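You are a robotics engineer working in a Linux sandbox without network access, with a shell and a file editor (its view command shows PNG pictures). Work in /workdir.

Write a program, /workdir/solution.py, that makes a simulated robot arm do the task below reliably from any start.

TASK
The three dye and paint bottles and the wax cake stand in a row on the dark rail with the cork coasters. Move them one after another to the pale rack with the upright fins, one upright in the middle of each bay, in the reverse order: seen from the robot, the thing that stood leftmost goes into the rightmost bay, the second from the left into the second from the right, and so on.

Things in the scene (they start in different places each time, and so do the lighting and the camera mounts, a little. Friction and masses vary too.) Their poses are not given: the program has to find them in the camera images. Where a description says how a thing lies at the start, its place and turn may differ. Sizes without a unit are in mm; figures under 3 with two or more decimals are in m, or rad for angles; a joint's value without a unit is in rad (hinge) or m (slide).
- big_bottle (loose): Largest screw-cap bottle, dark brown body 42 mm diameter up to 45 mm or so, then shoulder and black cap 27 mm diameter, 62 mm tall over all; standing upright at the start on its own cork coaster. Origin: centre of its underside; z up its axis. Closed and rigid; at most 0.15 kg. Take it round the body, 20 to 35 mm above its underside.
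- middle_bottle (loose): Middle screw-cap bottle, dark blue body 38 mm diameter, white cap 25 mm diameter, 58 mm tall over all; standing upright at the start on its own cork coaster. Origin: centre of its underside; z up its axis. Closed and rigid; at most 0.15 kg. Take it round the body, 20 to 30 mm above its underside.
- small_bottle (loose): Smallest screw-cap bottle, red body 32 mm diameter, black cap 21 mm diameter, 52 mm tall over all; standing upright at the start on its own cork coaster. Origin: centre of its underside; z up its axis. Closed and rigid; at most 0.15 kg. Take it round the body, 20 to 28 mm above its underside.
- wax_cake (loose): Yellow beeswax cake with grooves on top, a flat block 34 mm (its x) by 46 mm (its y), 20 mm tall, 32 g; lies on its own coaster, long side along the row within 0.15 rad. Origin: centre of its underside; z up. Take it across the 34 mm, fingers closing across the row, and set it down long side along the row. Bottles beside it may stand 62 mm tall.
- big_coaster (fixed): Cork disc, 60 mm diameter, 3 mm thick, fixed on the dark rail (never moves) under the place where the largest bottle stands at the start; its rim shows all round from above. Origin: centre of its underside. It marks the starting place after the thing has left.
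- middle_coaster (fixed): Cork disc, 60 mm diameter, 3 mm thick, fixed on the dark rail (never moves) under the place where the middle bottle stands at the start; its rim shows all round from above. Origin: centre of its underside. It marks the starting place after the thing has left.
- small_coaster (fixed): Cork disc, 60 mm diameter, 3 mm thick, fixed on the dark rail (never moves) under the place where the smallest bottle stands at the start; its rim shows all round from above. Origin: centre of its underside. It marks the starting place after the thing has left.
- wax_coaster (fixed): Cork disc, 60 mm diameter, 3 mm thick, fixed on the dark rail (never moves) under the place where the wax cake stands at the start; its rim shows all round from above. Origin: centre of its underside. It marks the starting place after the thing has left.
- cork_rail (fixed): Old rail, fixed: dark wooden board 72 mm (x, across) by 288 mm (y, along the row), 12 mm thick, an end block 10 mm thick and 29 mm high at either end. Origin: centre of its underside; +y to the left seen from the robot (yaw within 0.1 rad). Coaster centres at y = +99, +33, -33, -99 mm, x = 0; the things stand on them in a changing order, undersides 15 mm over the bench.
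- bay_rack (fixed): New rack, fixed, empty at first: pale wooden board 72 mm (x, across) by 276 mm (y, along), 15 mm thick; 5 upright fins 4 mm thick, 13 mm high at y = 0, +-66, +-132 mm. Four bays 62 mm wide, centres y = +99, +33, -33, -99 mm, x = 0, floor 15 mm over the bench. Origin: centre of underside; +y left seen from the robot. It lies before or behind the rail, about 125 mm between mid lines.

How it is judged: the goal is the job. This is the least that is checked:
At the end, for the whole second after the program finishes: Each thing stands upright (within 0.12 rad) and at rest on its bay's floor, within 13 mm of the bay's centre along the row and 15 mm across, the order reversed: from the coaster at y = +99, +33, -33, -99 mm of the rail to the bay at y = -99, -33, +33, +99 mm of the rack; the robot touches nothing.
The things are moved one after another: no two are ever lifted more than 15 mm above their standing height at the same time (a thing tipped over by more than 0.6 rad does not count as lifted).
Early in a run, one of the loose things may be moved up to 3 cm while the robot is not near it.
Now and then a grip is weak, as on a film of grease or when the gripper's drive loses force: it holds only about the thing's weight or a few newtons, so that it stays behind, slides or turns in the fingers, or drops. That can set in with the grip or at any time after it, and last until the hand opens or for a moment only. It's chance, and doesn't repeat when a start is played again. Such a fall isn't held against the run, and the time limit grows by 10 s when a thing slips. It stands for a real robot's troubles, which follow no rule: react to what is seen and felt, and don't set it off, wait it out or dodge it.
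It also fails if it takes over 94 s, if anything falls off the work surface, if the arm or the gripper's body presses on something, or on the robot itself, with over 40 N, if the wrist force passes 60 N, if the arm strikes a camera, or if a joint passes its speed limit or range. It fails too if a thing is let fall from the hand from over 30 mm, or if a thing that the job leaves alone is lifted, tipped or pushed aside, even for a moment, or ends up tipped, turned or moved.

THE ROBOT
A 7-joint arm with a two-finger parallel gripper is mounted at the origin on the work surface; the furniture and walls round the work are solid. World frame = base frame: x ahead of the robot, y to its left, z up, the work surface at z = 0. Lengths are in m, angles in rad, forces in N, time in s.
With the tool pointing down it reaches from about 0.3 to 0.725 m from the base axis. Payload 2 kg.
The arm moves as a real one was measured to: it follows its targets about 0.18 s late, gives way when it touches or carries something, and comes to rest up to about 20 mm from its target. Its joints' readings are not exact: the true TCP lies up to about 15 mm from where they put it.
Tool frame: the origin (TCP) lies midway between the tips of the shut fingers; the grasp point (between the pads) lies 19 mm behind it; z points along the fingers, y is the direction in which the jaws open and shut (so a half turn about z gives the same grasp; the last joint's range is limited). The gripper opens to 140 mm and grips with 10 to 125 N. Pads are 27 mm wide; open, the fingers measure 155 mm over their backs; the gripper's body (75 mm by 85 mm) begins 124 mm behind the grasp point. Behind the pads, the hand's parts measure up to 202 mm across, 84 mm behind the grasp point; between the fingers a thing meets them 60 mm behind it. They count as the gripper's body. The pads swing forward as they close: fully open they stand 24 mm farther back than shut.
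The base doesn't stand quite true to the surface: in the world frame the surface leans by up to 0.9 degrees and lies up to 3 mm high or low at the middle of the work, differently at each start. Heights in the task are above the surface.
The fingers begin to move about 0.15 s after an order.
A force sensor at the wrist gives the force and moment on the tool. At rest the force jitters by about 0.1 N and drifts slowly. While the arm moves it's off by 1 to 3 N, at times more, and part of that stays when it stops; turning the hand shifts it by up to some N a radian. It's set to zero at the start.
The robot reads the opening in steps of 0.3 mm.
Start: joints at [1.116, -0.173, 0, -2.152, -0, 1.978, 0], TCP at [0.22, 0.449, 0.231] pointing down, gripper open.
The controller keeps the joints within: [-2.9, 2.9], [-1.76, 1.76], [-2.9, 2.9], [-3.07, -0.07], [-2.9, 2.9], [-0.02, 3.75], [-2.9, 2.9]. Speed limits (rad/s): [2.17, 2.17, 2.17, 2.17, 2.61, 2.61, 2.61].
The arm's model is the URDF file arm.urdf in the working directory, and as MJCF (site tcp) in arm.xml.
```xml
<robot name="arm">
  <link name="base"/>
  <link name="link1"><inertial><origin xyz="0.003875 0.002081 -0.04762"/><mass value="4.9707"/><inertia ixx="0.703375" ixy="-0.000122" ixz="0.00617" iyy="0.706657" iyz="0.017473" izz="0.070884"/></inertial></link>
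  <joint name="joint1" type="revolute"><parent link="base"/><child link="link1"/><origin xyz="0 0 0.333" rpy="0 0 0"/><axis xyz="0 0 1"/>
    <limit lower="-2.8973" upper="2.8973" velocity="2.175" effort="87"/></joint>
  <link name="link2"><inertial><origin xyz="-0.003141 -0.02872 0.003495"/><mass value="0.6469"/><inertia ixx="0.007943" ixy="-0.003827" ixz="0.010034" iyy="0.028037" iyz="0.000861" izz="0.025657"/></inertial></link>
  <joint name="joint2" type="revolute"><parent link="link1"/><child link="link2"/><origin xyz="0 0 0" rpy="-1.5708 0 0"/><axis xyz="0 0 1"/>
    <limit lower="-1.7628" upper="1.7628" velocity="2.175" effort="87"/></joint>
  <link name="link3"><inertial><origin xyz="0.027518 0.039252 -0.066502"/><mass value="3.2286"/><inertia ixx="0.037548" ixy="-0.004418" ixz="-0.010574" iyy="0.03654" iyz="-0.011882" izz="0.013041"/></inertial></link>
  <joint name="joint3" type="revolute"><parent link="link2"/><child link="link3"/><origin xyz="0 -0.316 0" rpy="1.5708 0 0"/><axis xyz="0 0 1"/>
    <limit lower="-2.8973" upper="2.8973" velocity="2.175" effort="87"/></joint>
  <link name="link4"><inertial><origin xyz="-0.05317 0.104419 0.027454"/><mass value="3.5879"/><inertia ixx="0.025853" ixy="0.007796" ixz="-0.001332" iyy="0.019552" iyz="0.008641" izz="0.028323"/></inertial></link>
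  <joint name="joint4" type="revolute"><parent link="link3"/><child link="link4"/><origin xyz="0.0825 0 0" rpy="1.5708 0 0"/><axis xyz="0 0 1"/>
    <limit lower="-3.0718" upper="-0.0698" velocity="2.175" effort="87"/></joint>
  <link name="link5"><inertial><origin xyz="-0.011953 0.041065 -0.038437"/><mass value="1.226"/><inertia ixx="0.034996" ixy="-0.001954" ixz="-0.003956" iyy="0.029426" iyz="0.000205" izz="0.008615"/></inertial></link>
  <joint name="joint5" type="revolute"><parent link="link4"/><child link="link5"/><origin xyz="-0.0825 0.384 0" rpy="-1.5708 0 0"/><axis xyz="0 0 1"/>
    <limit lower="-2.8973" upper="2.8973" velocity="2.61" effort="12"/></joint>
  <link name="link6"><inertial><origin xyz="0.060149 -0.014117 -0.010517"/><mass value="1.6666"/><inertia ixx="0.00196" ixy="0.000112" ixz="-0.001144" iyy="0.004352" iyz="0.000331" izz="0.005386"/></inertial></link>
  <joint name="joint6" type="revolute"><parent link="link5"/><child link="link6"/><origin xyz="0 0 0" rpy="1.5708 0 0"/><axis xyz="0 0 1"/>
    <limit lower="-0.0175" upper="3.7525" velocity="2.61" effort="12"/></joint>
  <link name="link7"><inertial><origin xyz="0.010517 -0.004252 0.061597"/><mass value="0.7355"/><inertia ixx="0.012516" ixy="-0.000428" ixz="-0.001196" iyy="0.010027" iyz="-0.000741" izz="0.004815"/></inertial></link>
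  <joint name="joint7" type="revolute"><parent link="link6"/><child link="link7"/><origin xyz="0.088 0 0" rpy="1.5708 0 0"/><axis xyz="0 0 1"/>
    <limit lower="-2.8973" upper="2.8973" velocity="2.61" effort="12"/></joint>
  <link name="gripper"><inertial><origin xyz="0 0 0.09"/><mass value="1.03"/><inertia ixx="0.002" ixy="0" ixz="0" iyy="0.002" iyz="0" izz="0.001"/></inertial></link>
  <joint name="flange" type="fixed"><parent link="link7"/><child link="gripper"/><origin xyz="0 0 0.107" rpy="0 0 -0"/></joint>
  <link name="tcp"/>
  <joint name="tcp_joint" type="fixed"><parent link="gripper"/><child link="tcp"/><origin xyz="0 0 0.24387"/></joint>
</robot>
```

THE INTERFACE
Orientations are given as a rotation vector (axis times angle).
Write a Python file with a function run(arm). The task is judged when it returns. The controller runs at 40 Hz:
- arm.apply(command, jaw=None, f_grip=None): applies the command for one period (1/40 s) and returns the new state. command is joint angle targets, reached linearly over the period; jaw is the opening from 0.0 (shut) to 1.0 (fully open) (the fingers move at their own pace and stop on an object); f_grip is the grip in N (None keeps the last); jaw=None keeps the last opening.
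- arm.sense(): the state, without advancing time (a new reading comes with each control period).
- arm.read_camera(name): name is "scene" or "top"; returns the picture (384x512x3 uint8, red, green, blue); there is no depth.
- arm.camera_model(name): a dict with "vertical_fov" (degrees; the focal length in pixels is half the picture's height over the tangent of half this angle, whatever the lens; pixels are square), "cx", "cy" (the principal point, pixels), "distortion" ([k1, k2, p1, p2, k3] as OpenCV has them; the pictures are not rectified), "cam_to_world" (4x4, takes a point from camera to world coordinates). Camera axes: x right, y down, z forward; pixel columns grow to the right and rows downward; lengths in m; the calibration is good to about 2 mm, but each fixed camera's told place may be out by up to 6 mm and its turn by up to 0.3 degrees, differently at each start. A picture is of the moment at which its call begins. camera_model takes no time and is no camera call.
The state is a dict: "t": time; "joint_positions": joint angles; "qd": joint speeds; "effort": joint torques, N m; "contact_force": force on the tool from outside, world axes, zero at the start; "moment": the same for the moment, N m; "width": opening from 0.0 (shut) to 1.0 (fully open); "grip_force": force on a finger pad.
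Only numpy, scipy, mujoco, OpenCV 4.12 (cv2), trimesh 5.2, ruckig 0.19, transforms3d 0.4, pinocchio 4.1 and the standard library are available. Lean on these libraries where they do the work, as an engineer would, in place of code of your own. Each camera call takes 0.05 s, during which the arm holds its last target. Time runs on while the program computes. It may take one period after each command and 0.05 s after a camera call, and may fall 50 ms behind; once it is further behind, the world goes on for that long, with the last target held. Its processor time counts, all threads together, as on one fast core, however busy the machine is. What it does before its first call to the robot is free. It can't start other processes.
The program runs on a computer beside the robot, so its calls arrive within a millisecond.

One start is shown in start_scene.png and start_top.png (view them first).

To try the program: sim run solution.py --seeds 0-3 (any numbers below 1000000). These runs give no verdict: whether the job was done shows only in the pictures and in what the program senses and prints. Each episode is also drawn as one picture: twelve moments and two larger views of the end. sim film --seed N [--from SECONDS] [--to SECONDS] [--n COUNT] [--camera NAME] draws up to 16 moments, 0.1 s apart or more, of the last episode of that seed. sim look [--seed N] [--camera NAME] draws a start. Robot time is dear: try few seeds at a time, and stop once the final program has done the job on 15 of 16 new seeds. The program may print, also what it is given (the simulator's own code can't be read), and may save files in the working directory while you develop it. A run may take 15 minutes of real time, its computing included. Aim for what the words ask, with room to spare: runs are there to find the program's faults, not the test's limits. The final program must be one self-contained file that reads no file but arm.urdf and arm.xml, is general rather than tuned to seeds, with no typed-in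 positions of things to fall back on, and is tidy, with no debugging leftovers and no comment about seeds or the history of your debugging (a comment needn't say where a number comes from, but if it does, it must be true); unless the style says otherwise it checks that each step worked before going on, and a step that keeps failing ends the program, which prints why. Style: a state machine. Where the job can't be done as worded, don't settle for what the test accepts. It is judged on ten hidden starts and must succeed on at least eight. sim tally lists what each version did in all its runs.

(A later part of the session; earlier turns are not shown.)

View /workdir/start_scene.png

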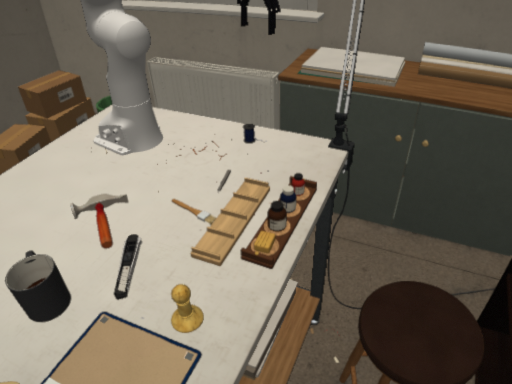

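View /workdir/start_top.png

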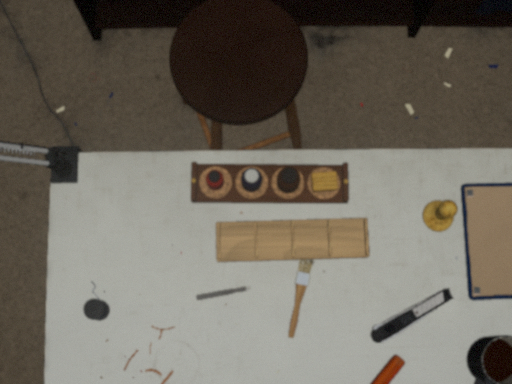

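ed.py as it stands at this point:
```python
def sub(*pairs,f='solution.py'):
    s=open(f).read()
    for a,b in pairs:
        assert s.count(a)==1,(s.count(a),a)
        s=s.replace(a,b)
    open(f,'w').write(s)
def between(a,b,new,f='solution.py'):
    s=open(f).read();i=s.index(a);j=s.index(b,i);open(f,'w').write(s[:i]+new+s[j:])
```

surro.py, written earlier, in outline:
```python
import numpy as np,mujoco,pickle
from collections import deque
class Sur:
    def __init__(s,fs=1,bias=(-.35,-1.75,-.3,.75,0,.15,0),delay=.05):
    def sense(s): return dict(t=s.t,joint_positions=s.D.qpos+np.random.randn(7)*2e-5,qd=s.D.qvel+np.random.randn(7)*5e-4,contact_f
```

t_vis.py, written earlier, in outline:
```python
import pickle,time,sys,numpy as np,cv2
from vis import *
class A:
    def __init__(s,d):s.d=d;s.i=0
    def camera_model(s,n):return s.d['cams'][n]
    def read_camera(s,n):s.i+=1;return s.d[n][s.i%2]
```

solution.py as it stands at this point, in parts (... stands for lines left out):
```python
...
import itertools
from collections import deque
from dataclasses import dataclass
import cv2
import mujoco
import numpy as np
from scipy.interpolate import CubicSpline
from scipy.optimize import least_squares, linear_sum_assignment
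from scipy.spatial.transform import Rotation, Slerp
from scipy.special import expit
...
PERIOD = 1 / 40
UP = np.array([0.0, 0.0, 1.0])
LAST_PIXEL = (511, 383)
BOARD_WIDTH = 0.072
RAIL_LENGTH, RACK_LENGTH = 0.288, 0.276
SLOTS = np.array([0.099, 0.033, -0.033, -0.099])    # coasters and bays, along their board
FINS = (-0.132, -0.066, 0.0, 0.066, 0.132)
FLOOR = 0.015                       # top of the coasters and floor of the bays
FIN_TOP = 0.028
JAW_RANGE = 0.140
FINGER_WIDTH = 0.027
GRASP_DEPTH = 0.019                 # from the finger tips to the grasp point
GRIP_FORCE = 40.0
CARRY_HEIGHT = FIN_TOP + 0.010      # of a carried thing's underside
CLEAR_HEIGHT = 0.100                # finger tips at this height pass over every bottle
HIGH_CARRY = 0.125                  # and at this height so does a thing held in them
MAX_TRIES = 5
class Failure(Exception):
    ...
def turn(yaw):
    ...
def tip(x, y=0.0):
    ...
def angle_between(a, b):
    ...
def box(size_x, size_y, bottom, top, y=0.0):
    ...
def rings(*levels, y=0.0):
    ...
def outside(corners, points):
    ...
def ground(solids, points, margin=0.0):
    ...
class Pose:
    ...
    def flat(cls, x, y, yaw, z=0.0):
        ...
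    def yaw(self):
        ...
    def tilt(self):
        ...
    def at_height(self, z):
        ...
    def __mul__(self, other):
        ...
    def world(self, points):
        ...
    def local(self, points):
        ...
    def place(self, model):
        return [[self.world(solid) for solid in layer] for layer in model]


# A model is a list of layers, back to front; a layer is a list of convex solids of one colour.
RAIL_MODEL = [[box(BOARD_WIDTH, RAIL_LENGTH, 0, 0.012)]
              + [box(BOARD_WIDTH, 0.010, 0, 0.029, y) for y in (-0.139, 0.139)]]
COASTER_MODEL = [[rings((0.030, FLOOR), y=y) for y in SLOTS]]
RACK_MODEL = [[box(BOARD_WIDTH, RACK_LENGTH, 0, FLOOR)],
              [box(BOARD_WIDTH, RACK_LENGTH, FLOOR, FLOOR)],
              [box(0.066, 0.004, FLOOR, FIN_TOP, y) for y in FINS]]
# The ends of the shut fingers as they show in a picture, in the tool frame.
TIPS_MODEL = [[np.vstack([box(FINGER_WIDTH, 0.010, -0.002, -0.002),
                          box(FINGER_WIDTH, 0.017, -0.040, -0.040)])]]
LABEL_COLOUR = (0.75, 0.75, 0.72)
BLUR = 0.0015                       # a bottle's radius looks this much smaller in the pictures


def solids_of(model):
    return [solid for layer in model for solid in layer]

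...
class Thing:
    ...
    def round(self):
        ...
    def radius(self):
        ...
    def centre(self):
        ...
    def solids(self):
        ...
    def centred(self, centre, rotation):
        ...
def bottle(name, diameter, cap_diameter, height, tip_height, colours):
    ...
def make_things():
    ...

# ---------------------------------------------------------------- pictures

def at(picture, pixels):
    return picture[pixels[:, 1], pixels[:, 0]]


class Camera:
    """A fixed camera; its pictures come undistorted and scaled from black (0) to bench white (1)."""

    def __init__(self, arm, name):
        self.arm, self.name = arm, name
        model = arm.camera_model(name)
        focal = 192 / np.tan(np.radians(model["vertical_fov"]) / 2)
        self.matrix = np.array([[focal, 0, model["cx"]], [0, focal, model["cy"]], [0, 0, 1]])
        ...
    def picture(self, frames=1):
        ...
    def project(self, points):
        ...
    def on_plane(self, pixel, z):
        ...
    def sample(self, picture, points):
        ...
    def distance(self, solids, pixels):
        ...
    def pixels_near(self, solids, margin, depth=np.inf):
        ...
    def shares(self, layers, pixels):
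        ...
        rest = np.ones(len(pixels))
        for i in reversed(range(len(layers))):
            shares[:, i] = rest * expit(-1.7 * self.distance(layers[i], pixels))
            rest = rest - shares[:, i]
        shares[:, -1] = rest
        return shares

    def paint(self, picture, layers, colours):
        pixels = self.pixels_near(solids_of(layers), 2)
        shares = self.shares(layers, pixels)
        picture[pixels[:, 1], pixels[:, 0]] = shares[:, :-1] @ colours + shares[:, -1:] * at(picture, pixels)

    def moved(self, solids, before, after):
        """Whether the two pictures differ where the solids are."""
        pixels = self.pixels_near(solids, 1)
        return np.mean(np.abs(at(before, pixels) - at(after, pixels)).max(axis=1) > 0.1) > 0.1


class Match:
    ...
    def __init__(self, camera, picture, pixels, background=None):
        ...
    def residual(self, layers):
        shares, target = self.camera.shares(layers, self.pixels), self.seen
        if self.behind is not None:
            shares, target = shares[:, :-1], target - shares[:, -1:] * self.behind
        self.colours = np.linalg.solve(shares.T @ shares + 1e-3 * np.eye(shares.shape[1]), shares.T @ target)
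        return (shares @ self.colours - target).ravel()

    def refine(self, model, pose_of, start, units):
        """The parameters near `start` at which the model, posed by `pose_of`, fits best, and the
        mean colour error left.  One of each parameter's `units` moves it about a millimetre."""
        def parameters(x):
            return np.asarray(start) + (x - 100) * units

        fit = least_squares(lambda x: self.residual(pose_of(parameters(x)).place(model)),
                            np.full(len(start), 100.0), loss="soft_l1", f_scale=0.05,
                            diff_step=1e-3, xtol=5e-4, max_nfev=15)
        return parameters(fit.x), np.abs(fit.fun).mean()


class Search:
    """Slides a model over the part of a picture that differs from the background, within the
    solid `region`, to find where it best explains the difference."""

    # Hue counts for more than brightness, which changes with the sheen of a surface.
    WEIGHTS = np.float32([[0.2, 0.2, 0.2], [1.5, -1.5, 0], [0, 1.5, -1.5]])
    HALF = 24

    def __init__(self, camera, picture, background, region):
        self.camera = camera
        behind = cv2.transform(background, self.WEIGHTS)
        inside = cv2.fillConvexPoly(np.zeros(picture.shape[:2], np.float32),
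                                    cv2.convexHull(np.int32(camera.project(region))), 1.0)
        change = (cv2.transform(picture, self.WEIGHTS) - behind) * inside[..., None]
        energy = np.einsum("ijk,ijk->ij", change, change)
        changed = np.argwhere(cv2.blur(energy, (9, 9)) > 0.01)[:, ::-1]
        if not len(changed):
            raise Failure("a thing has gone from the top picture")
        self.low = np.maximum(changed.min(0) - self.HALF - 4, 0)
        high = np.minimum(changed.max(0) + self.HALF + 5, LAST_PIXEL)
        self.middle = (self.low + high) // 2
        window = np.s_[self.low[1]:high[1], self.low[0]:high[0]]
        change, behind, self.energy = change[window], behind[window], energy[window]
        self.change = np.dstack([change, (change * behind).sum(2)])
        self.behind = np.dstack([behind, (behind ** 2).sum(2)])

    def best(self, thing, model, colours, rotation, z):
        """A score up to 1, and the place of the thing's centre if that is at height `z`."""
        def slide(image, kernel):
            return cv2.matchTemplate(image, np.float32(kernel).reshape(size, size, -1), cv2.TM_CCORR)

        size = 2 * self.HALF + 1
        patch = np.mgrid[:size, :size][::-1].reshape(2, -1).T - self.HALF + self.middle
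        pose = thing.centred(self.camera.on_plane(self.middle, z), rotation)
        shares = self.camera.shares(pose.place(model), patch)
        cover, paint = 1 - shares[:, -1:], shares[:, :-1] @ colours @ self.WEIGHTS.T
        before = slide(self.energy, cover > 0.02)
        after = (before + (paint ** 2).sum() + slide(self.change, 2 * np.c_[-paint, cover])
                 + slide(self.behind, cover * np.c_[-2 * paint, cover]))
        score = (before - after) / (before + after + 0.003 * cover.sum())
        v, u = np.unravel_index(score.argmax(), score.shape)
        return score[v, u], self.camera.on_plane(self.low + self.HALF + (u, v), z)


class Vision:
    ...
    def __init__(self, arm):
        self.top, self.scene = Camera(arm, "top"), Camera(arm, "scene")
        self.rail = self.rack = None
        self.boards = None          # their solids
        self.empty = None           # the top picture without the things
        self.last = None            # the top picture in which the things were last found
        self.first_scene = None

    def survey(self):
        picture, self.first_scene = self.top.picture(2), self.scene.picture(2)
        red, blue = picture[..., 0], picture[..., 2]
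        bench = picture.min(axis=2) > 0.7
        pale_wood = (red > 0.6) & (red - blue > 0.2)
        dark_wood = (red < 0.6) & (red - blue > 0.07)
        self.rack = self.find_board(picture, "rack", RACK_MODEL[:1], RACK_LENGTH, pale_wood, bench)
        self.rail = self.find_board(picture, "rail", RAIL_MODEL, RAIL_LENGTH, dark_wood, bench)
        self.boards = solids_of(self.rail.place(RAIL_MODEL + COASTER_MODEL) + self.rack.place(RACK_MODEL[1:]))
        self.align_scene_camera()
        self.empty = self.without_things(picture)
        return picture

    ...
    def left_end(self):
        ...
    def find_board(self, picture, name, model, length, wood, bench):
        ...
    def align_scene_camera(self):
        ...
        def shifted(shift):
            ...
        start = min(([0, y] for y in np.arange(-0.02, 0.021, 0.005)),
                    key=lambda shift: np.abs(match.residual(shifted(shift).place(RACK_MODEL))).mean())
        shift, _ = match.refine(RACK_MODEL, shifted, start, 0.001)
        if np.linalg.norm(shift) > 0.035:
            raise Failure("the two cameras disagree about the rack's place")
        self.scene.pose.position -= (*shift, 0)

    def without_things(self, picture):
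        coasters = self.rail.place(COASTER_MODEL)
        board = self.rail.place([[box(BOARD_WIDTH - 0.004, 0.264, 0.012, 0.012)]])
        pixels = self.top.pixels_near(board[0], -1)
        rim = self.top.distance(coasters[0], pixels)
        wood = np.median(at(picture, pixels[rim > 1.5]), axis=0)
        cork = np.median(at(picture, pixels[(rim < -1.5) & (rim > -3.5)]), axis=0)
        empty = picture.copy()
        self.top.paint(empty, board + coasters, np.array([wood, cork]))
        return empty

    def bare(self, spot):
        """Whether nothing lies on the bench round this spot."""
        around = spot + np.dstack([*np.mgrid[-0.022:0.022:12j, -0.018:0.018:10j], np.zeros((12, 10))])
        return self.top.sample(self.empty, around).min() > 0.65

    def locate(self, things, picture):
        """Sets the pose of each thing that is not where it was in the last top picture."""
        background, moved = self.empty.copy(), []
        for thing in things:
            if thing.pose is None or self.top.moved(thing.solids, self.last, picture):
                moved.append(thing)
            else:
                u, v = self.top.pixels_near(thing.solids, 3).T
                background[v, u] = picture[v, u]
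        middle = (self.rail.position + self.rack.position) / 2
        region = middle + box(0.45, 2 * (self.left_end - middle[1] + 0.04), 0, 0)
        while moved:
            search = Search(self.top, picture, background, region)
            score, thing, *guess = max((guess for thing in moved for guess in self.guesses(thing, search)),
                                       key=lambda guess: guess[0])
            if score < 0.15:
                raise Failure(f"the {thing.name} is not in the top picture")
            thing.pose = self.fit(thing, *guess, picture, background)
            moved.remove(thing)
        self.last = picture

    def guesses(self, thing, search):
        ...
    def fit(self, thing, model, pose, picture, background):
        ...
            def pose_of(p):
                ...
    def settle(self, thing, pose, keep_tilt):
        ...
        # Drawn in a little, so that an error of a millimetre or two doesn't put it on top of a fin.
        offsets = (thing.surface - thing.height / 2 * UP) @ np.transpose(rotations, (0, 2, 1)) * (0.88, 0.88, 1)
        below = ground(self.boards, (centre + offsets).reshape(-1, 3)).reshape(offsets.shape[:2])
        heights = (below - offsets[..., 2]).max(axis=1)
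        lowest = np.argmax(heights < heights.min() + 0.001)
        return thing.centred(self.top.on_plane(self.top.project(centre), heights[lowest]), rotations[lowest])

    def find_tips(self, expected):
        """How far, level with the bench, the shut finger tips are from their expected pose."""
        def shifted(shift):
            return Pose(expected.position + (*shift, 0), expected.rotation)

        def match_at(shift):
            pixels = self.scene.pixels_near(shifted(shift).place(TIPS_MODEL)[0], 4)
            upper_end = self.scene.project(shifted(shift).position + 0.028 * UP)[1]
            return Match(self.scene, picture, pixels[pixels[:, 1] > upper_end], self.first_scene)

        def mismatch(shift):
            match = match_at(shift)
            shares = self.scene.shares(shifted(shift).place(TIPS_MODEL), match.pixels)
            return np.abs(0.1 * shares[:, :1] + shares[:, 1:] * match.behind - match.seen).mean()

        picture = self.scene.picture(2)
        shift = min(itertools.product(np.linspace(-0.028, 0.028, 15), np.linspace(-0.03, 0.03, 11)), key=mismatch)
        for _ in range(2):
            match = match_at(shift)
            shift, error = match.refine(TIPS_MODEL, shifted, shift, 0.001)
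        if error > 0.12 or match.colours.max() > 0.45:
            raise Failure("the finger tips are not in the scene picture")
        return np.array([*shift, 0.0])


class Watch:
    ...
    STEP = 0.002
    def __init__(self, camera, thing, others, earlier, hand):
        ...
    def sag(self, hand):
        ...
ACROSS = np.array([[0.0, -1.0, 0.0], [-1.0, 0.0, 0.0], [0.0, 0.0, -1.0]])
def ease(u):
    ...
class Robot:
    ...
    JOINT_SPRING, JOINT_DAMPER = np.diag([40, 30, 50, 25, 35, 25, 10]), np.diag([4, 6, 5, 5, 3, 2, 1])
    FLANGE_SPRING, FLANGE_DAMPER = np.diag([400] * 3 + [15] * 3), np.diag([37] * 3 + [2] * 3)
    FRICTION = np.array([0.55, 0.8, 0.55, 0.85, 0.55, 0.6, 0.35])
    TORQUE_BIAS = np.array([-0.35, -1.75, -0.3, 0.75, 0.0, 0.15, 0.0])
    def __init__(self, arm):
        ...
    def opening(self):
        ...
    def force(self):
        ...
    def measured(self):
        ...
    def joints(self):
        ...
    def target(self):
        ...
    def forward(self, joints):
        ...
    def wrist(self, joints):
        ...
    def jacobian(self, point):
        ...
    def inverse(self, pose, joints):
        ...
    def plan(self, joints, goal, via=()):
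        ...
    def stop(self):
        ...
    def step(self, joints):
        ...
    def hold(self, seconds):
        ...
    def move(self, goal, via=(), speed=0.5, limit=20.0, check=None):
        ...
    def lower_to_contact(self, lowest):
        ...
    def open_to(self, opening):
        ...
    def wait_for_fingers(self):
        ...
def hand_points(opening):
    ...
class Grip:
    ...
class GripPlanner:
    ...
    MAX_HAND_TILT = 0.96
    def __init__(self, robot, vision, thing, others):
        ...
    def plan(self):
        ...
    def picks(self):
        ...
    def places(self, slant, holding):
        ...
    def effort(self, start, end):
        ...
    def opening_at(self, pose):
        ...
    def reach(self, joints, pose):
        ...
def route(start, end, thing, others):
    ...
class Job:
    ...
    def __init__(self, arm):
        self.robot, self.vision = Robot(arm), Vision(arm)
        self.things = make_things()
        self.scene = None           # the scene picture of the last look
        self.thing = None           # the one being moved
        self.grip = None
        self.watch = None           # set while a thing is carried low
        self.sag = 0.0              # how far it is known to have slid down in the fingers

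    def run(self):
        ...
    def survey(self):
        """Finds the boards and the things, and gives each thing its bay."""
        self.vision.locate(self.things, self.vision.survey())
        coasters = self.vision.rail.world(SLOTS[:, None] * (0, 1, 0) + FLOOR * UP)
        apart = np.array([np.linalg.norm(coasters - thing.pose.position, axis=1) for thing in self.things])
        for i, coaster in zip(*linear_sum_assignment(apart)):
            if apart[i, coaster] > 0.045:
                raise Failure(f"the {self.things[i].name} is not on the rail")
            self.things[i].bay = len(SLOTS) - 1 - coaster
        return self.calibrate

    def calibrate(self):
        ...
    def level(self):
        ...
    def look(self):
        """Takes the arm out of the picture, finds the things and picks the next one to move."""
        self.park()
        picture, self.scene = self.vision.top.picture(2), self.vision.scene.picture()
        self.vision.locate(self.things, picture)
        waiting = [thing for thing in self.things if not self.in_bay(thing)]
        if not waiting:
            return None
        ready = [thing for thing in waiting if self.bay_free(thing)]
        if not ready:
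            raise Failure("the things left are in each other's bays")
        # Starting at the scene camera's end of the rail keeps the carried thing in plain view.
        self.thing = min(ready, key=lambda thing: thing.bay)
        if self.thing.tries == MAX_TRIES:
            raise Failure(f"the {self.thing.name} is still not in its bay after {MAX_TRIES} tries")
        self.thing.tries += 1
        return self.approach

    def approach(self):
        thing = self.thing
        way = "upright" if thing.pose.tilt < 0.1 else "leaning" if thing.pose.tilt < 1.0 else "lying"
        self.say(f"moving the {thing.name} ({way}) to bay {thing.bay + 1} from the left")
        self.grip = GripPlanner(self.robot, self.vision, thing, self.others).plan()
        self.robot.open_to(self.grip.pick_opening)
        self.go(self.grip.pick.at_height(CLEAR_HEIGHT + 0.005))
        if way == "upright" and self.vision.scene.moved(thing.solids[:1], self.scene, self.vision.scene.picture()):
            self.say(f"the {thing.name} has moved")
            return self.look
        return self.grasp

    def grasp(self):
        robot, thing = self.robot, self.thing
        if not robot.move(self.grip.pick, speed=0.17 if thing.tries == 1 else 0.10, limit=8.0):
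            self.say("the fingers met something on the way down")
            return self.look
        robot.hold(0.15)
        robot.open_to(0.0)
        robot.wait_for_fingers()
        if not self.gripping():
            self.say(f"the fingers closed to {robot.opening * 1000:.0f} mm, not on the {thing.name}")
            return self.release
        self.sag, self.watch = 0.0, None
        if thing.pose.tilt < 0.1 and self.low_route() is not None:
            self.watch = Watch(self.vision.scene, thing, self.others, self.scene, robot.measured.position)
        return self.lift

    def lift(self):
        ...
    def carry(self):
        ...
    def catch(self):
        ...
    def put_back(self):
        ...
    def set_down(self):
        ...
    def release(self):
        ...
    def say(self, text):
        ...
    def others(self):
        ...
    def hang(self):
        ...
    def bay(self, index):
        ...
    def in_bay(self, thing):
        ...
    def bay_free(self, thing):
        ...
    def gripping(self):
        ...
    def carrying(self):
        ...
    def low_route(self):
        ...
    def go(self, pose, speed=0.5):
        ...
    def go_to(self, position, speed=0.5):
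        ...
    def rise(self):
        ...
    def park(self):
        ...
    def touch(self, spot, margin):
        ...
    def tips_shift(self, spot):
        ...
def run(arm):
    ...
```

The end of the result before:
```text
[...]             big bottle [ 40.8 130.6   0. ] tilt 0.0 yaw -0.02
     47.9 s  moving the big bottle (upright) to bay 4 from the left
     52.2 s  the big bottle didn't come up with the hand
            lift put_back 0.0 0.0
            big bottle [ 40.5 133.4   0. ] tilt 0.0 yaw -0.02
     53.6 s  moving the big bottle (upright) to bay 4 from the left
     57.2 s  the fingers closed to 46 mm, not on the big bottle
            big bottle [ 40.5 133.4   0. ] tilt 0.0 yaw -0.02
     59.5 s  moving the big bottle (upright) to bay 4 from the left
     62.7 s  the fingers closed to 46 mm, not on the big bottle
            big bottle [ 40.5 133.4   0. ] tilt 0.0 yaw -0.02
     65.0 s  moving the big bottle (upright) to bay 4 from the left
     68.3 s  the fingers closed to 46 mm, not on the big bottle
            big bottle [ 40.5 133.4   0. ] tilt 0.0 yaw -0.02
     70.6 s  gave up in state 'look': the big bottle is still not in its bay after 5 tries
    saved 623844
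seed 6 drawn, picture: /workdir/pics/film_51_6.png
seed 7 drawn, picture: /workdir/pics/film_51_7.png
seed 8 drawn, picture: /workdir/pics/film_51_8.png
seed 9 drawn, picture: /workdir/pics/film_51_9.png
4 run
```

```bash
cd /workdir; cat > v9.py <<'E'
import pickle,sys,cv2,numpy as np
rows=[]
for a in sys.argv[1:]:
    k,*ts=a.split(',');d=pickle.load(open(f'data/d_{k}.pkl','rb'));o=[]
    for t in ts:
        cam='top' if t[0]=='t' else 'scene';tt=float(t.lstrip('t'))
        t_,p=min(((x,p) for x,n,p in d['pics'] if n==cam),key=lambda z:abs(z[0]-tt))
        im=cv2.resize(p[140:280,180:350] if cam=='scene' else p[130:298,160:364],(425,350),interpolation=cv2.INTER_CUBIC);im=np.clip(im*1.25,0,255).astype('uint8');cv2.putText(im,f'{k} {t_:.2f}',(5,20),0,.6,(255,0,0),2);o.append(im)
    while len(o)<4:o.append(o[0]*0)
    rows.append(np.hstack(o))
cv2.imwrite('m.png',np.vstack(rows)[...,::-1])
E
python v9.py 813092,t30.5,30.5,34.1,34.67 301131,t38.5,38.5,35.97,36.14 623844,t47.9,47.9,45.6,45.8 623844,t53.6,53.6,51.5,52.2
```

View /workdir/m.png

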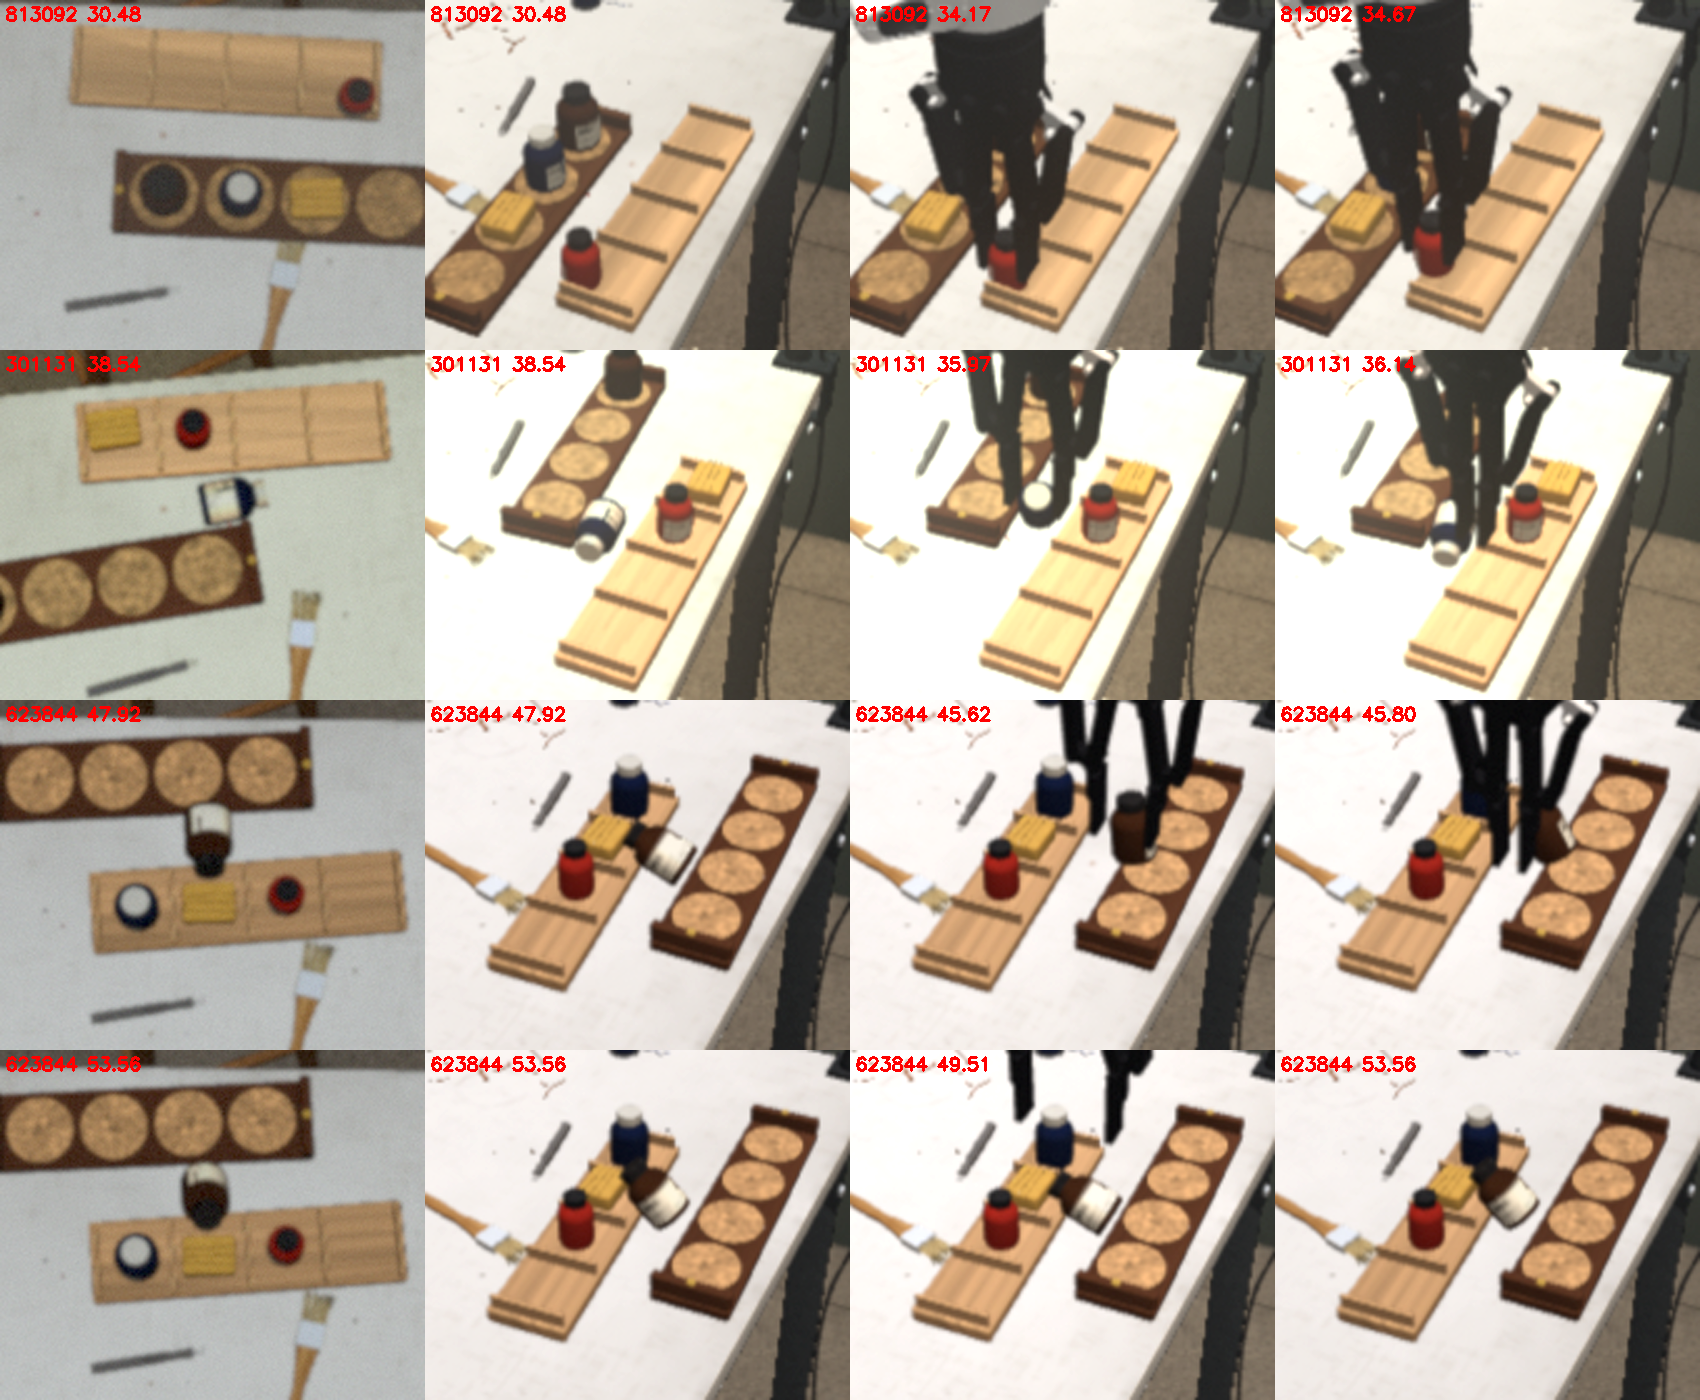

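```bash
cd /workdir; python - <<'E'
from ed import *
between("    def refine(self, model, pose_of","class Search:",'''    def refine(self, model, pose_of, start, units):
        """The parameters near `start` at which the model, posed by `pose_of`, fits best, and the
        mean colour error left."""
        return minimise(lambda p: self.residual(pose_of(p).place(model)), start, units)


@dataclass
class View:
    """A picture, and what it would show without the things that are being looked for."""
    camera: Camera
    picture: np.ndarray
    background: np.ndarray

    def residual(self, bottle, pose, pixels):
        """Colour errors of a bottle in any pose.  Where its label may be, and on its cap, any
        shade from the plain colour to a paler or darker one will do."""
        body, cap = np.array(bottle.colours)
        layers = pose.place([bottle.model[0], bottle.label, bottle.model[1]])
        if pose.local(self.camera.pose.position)[2] > 0:
            on_body, on_label, on_cap, rest = self.camera.shares(layers, pixels).T[..., None]
        else:
            on_cap, on_body, on_label, rest = self.camera.shares(layers[2:] + layers[:2], pixels).T[..., None]
        error = (at(self.picture, pixels) - (on_body + on_label) * body - 0.7 * on_cap * cap
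                 - rest * at(self.background, pixels))
        play = on_label * (1 - body) + 0.4 * on_cap * cap
        return error - play * np.clip((error * play).sum(1) / ((play ** 2).sum(1) + 1e-6), 0, 1)[:, None]

    def errors(self, bottle, pose, margin):
        """Summed colour errors round the bottle: without it and with it."""
        pixels = self.camera.pixels_near(solids_of(pose.place(bottle.model)), margin)
        both = [at(self.picture, pixels) - at(self.background, pixels), self.residual(bottle, pose, pixels)]
        return np.clip(np.linalg.norm(both, axis=2) - 0.1, 0, 0.4).sum(1)


''')
sub(('''class Camera:
''','''def minimise(residual, start, units):
    """Robust least squares; one of each parameter's `units` moves a model about a millimetre."""
    def parameters(x):
        return np.asarray(start) + (x - 100) * units

    fit = least_squares(lambda x: residual(parameters(x)), np.full(len(start), 100.0), loss="soft_l1",
                        f_scale=0.05, diff_step=1e-3, xtol=5e-4, max_nfev=15)
    return parameters(fit.x), np.abs(fit.fun).mean()


class Camera:
'''),
('''        self.empty = None           # the top picture without the things
        self.last = None            # the top picture in which the things were last found
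        self.first_scene = None

    def survey(self):
''','''        self.empty_top = self.empty_scene = None    # pictures without the things
        self.last_top = self.last_scene = None      # the pictures in which they were last found
        self.first_scene = None

    def survey(self, things):
        """Finds the boards, and the things standing on the rail."""
'''),
('''        self.empty = self.without_things(picture)
        return picture
''','''
        standing = [self.rail.world(rings((0.020, FLOOR), (0.020, 0.060), y=y)) for y in SLOTS]
        board = [self.rail.world(box(BOARD_WIDTH - 0.014, 0.256, 0.012, 0.012))]
        self.empty_top = self.clear_rail(self.top, picture, standing, board)
        self.find_things(things, View(self.top, picture, self.empty_top.copy()), None)
        standing = [solid for thing in things for solid in thing.solids]
        self.empty_scene = self.clear_rail(self.scene, self.first_scene, standing, standing)
        self.last_top = picture
'''),
("self.top.sample(self.empty, around)","self.top.sample(self.empty_top, around)"),
("LABEL_COLOUR = (0.75, 0.75, 0.72)","LABEL_COLOUR = (0.92, 0.92, 0.88)"),
("        self.vision.locate(self.things, self.vision.survey())\n","        self.vision.survey(self.things)\n"),
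('''        picture, self.scene = self.vision.top.picture(2), self.vision.scene.picture()
        self.vision.locate(self.things, picture)
''','''        self.vision.locate(self.things)
'''),
("        self.scene = None           # the scene picture of the last look\n",""),
("thing.solids[:1], self.scene, self","thing.solids[:1], self.vision.last_scene, self"),
("self.others, self.scene, robot","self.others, self.vision.last_scene, robot"),
)
between("    def without_things(","    def bare(",'''    def clear_rail(self, camera, picture, standing, cleared):
        """A copy of the picture with the bare rail drawn in where the solids `cleared` are, in the
        colours that it has clear of the solids `standing`."""
        layers = self.rail.place(RAIL_MODEL + COASTER_MODEL)
        pixels = camera.pixels_near(solids_of(layers) + cleared, 4)
        shares, clear = camera.shares(layers, pixels), camera.distance(standing, pixels) > 1.5
        colours = [np.median(at(picture, pixels[clear & (share > 0.85)]), axis=0) for share in shares.T]
        redrawn = camera.distance(cleared, pixels) < 2.5
        empty = picture.copy()
        empty[pixels[redrawn, 1], pixels[redrawn, 0]] = shares[redrawn] @ colours
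        return empty

''')
between("    def locate(self, things","    def find_tips(",'''    def locate(self, things):
        """Takes new pictures, and finds the things that are not where they were in the last ones."""
        top = View(self.top, self.top.picture(2), self.empty_top.copy())
        scene = View(self.scene, self.scene.picture(), self.empty_scene.copy())
        moved = [thing for thing in things if self.top.moved(thing.solids, self.last_top, top.picture)]
        for thing in things:
            if thing not in moved:
                top.accept(thing)
                scene.accept(thing)
        self.find_things(moved, top, scene)
        self.last_top, self.last_scene = top.picture, scene.picture

    def find_things(self, things, top, scene):
        """Sets the things' poses, the plainest first.  Without a scene view they are taken to stand."""
        middle = (self.rail.position + self.rack.position) / 2
        region = middle + box(0.45, 2 * (self.left_end - middle[1] + 0.04), 0, 0)
        things = list(things)
        while things:
            search = Search(top, region)
            guesses = [(*search.best(thing, turn(self.rail.yaw + yaw)), thing) for thing in things
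                       for yaw in ([0.0] if thing.round else np.arange(-4, 4) * np.pi / 8)]
            score, guess, thing = max(guesses, key=lambda guess: guess[0])
            thing.pose = self.fit_from_above(thing, guess, top)
            if scene and thing.round:
                score = explained(thing, thing.pose, (top, scene))
                if thing.pose.tilt > 0.1 or score < 0.75:
                    thing.pose = self.fit_fallen(thing, search, (top, scene))
                    score = explained(thing, thing.pose, (top, scene))
            if score < 0.15:
                raise Failure(f"the {thing.name} is not in the pictures")
            for view in filter(None, (top, scene)):
                view.accept(thing)
            things.remove(thing)

    def fit_from_above(self, thing, pose, top):
        """Refines the pose of the wax cake, or of a bottle that stands more or less upright."""
        units = [0.001, 0.001, 0.04, 0.04] if thing.round else [0.001, 0.001, 0.04]
        for margin in (5, 3):
            def pose_of(p, start=pose):
                rotation = (tip(*p[2:]) if thing.round else turn(p[2])) @ start.rotation
                return thing.centred(start.world(thing.height / 2 * UP) + (*p[:2], 0), rotation)

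            pixels = self.top.pixels_near(solids_of(pose.place(thing.model)), margin)
            match = Match(self.top, top.picture, pixels, top.background)
            pose = self.settle(thing, pose_of(match.refine(thing.model, pose_of, np.zeros(len(units)), units)[0]))
        return self.straighten(thing, pose)

    def fit_fallen(self, bottle, search, views):
        """The pose of a bottle that may lean or lie any way, from both cameras."""
        def gain(pose):
            return -np.diff(sum(view.errors(bottle, pose, 2) for view in views))[0]

        def refined(pose):
            def pose_of(p):
                return bottle.centred(pose.world(bottle.height / 2 * UP) + p[:3], pose.rotation @ tip(*p[3:]))

            near = [view.camera.pixels_near(solids_of(pose.place(bottle.model)), 5) for view in views]
            return pose_of(minimise(
                lambda p: np.vstack([view.residual(bottle, pose_of(p), pixels)
                                     for view, pixels in zip(views, near)]).ravel(),
                np.zeros(5), [0.001, 0.001, 0.001, 0.04, 0.04])[0])

        rotations = [turn(heading) @ tip(tilt) for tilt, count in ((0, 1), (0.4, 6), (0.8, 10), (1.2, 12), (1.57, 12))
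                     for heading in np.arange(count) * 2 * np.pi / count]
        guesses = [self.settle(bottle, search.best(bottle, rotation, label)[1])
                   for rotation in rotations for label in (False, True)]
        best = max(map(refined, sorted(guesses, key=gain)[-4:]), key=gain)
        return self.straighten(bottle, refined(best))

    def straighten(self, thing, pose):
        """A bottle's tilt that is within the error of the fit counts as none."""
        if thing.round and pose.tilt < 0.17:
            return self.settle(thing, thing.centred(pose.world(thing.height / 2 * UP), self.rail.rotation))
        return pose

    def settle(self, thing, pose):
        """Lets a thing seen from above down on to the boards.  The wax cake, whose tilt doesn't
        show, takes the tilt at which it lies lowest."""
        centre, slopes = pose.world(thing.height / 2 * UP), (0, -0.15, 0.15, -0.3, 0.3, -0.45, 0.45)
        rotations = [pose.rotation] if thing.round else [
            turn(pose.yaw) @ tip(x, y) for x, y in itertools.product(slopes, repeat=2)]
        # Drawn in a little, so that an error of a millimetre or two doesn't put it on top of a fin.
        offsets = (thing.surface - thing.height / 2 * UP) @ np.transpose(rotations, (0, 2, 1)) * (0.88, 0.88, 1)
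        below = ground(self.boards, (centre + offsets).reshape(-1, 3)).reshape(offsets.shape[:2])
        heights = (below - offsets[..., 2]).max(axis=1)
        lowest = np.argmax(heights < heights.min() + 0.001)
        return thing.centred(self.top.on_plane(self.top.project(centre), heights[lowest]), rotations[lowest])

''')
between("    def paint(self, picture","    def moved(","")
sub(('''    def residual(self, bottle, pose, pixels):''','''    def accept(self, thing):
        """Makes a thing that has been found part of the background."""
        u, v = self.camera.pixels_near(thing.solids, 3).T
        self.background[v, u] = self.picture[v, u]

    def residual(self, bottle, pose, pixels):'''),
('''class Search:
''','''def explained(bottle, pose, views):
    """The share of the change round a bottle's pose that the bottle accounts for."""
    without, with_it = sum(view.errors(bottle, pose, 10) for view in views)
    return 1 - with_it / (without + 1)


class Search:
'''),
('''    def __init__(self, camera, picture, background, region):
        self.camera = camera
        behind = cv2.transform(background, self.WEIGHTS)
        inside = cv2.fillConvexPoly(np.zeros(picture.shape[:2], np.float32),
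                                    cv2.convexHull(np.int32(camera.project(region))), 1.0)
        change = (cv2.transform(picture, self.WEIGHTS) - behind) * inside[..., None]
''','''    def __init__(self, view, region):
        self.camera = view.camera
        behind = cv2.transform(view.background, self.WEIGHTS)
        inside = cv2.fillConvexPoly(np.zeros(behind.shape[:2], np.float32),
                                    cv2.convexHull(np.int32(self.camera.project(region))), 1.0)
        change = (cv2.transform(view.picture, self.WEIGHTS) - behind) * inside[..., None]
'''),
('''    def best(self, thing, model, colours, rotation, z):
        """A score up to 1, and the place of the thing's centre if that is at height `z`."""
''','''    def best(self, thing, rotation, label=False):
        """A score up to 1 and the pose for the thing at this rotation, on a board."""
'''),
('''        size = 2 * self.HALF + 1
''','''        model, colours = list(thing.model), list(thing.colours)
        if label:
            model.insert(1, thing.label)
            colours.insert(1, LABEL_COLOUR)
        size, z = 2 * self.HALF + 1, FLOOR + thing.height / 2
'''),
("return score[v, u], self.camera.on_plane(self.low + self.HALF + (u, v), z)","return score[v, u], thing.centred(self.camera.on_plane(self.low + self.HALF + (u, v), z), rotation)"),
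)
E
cat > t_off.py <<'E'
import pickle,time,glob,numpy as np,cv2,sys
from solution import *
import solution as S
from surro import Sur
from t_vis import draw
from solution import *
np.set_printoptions(precision=1,suppress=True,linewidth=220)
class Play(Sur):
    def __init__(s,d): Sur.__init__(s);s.d=d;s.tt=0;s.k=0
    def camera_model(s,n):return s.d['cams'][n]
    def read_camera(s,n):
        P=[p for t,c,p in s.d['pics'] if c==n and abs(t-s.tt)<1e-6];s.k+=1;return P[s.k%len(P)]
if __name__=='__main__':
  oe=S.explained;E=[]
  def ex(*a): r=oe(*a);E.append(round(float(r),2));return r
  S.explained=ex;o=[]
  for f in sys.argv[1:]:
    d=pickle.load(open(f,'rb'));a=Play(d);J=Job(a);t=time.process_time();J.survey();V=J.vision;print(f,round(time.process_time()-t,2))
    for a.tt in sorted({t for t,c,p in d['pics'] if c=='top'})[1:]:
        old=[t.pose for t in J.things];E.clear();t=time.process_time();V.locate(J.things);t1=time.process_time()-t
        for th,p in zip(J.things,old):
            if th.pose is p: continue
            s=f"  {a.tt:.1f} {t1:.2f}s {E} {th.name} {V.rack.local(th.pose.position)*1e3-(0,SLOTS[th.bay]*1e3,0)} tilt {th.pose.tilt:.2f} {J.in_bay(th)}"
            if not J.in_bay(th):
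                J.thing=th;J.park();t=time.process_time()
                L=th.pose.place(th.model)
                try:
                    g=GripPlanner(J.robot,V,th,J.others).plan();s+=f" grip {time.process_time()-t:.2f}s tilts {np.pi-g.pick.tilt:.2f} {np.pi-g.place.tilt:.2f} open {g.pick_opening:.3f} {g.place_opening:.3f} z {g.pick.position[2]:.3f} {g.place.position[2]:.3f}"
                except Failure as e:s+=f' NO GRIP {time.process_time()-t:.2f}s'
                o.append(np.vstack([draw(V.top,V.last_top,L,th.centre,70,70,4),draw(V.scene,V.last_scene,L,th.centre,56,56,5)]))
            print(s)
  if o:
    while len(o)%6:o.append(o[0]*0)
    cv2.imwrite('m.png',np.vstack([np.hstack(o[i:i+6]) for i in range(0,len(o),6)]))
E
OMP_NUM_THREADS=1 python t_off.py data/r_*.pkl data/d_*.pkl
```

View /workdir/m.png

```text
data/r_101698.pkl 0.59
  24.4 0.08s [] wax cake [-0.5 -0.7 15. ] tilt 0.00 True
  33.1 0.04s [0.92] middle bottle [ 0.5  3.  15. ] tilt 0.00 True
  41.5 0.05s [0.93] small bottle [ 0.7  3.2 15. ] tilt 0.00 True
  49.9 0.04s [0.98] big bottle [ 0.6  2.7 15. ] tilt 0.00 True
data/r_184609.pkl 0.52
  24.9 0.04s [0.88] small bottle [-3.5 -3.6 15. ] tilt 0.00 True
  33.2 0.04s [0.85] middle bottle [-2.3 -1.1 15. ] tilt 0.00 True
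  41.5 0.08s [] wax cake [-2.  -1.2 15. ] tilt 0.00 True
  50.4 0.04s [0.86] big bottle [-1.   0.1 15. ] tilt 0.00 True
data/r_313171.pkl 0.53
  24.1 0.04s [0.9] middle bottle [-1.7  1.8 15. ] tilt 0.00 True
  32.7 0.07s [] wax cake [-1.9  0.5 15. ] tilt 0.00 True
  40.9 0.04s [0.88] big bottle [-0.7  3.4 15. ] tilt 0.00 True
  49.4 0.04s [0.85] small bottle [-0.3  3.3 15. ] tilt 0.00 True
data/r_404278.pkl 0.46
  24.1 0.04s [0.97] big bottle [-0.6  0.8 15. ] tilt 0.00 True
  32.3 0.04s [0.96] middle bottle [ 0.   2.7 15. ] tilt 0.00 True
  40.4 0.04s [0.94] small bottle [ 0.5  2.9 15. ] tilt 0.00 True
  49.0 0.07s [] wax cake [ 0.1  3.2 15. ] tilt 0.00 True
data/r_609908.pkl 0.5
  24.3 0.04s [0.91] big bottle [-0.1 -3.2 15. ] tilt 0.00 True
  33.2 0.04s [0.9] middle bottle [ 0.5 -1.6 15. ] tilt 0.00 True
  41.6 0.07s [] wax cake [-0.2 -0.5 15. ] tilt 0.00 True
  50.2 0.03s [0.9] small bottle [ 1.4  1.  15. ] tilt 0.00 True
data/r_698843.pkl 0.55
  23.6 0.04s [0.94] small bottle [-1.  -3.1 15. ] tilt 0.00 True
  32.5 0.06s [] wax cake [-0.6 -2.6 15. ] tilt 0.00 True
  40.7 0.04s [0.92] big bottle [ 0.4 -0.3 15. ] tilt 0.00 True
  49.2 0.04s [0.94] middle bottle [ 1.2  1.3 15. ] tilt 0.00 True
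data/d_184637.pkl 0.47
  23.1 0.03s [0.92] small bottle [-2.4 -2.1 15. ] tilt 0.00 True
  31.4 0.04s [0.96] big bottle [-1.3 -0.8 15. ] tilt 0.00 True
  39.5 0.06s [] wax cake [-0.5  0.8 15. ] tilt 0.00 True
  49.4 0.04s [0.97] middle bottle [ 0.6 -1.7 15. ] tilt 0.00 True
data/d_301131.pkl 0.5
  23.2 0.06s [] wax cake [ 5.9  5.6 15. ] tilt 0.00 True
  31.6 0.03s [0.92] small bottle [-1.1  2.3 15. ] tilt 0.00 True
  38.5 0.80s [0.39, 0.83] middle bottle [-66.7  65.4  21.2] tilt 1.60 False NO GRIP 0.05s
data/d_623844.pkl 0.5
  24.4 0.04s [0.89] middle bottle [-1.2 -2.7 15. ] tilt 0.00 True
  32.6 0.06s [] wax cake [-1.   1.8 15. ] tilt 0.00 True
  41.3 0.03s [0.88] small bottle [-0.1  0.8 15. ] tilt 0.00 True
  47.9 0.82s [0.48, 0.86] big bottle [ 81.9 127.8  19.5] tilt 1.17 False grip 0.05s tilts 0.37 0.80 open 0.076 0.076 z 0.013 0.030
  53.6 0.97s [0.57, 0.79] wax cake [-3.5  1.7 15. ] tilt 0.00 True
  53.6 0.97s [0.57, 0.79] big bottle [ 67.2 132.9  14. ] tilt 0.77 False NO GRIP 0.10s
data/d_813092.pkl 0.5
  22.2 0.04s [0.88] small bottle [-107.  -247.4   15. ] tilt 0.00 False grip 0.04s tilts 0.00 0.00 open 0.066 0.066 z 0.021 0.021
  30.5 0.04s [0.92] small bottle [ -21.2 -212.8   15. ] tilt 0.00 False grip 0.08s tilts 0.00 0.00 open 0.066 0.066 z 0.033 0.033
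  38.6 0.03s [0.93] small bottle [ -18.4 -212.4   15. ] tilt 0.00 False grip 0.08s tilts 0.00 0.00 open 0.066 0.066 z 0.033 0.033
  46.7 0.04s [0.94] small bottle [ -16.1 -211.6   15. ] tilt 0.00 False grip 0.08s tilts 0.00 0.00 open 0.066 0.066 z 0.033 0.033
  54.8 0.04s [0.94] small bottle [ -13.4 -211.1   15. ] tilt 0.00 False grip 0.04s tilts 0.00 0.00 open 0.066 0.066 z 0.021 0.021
```

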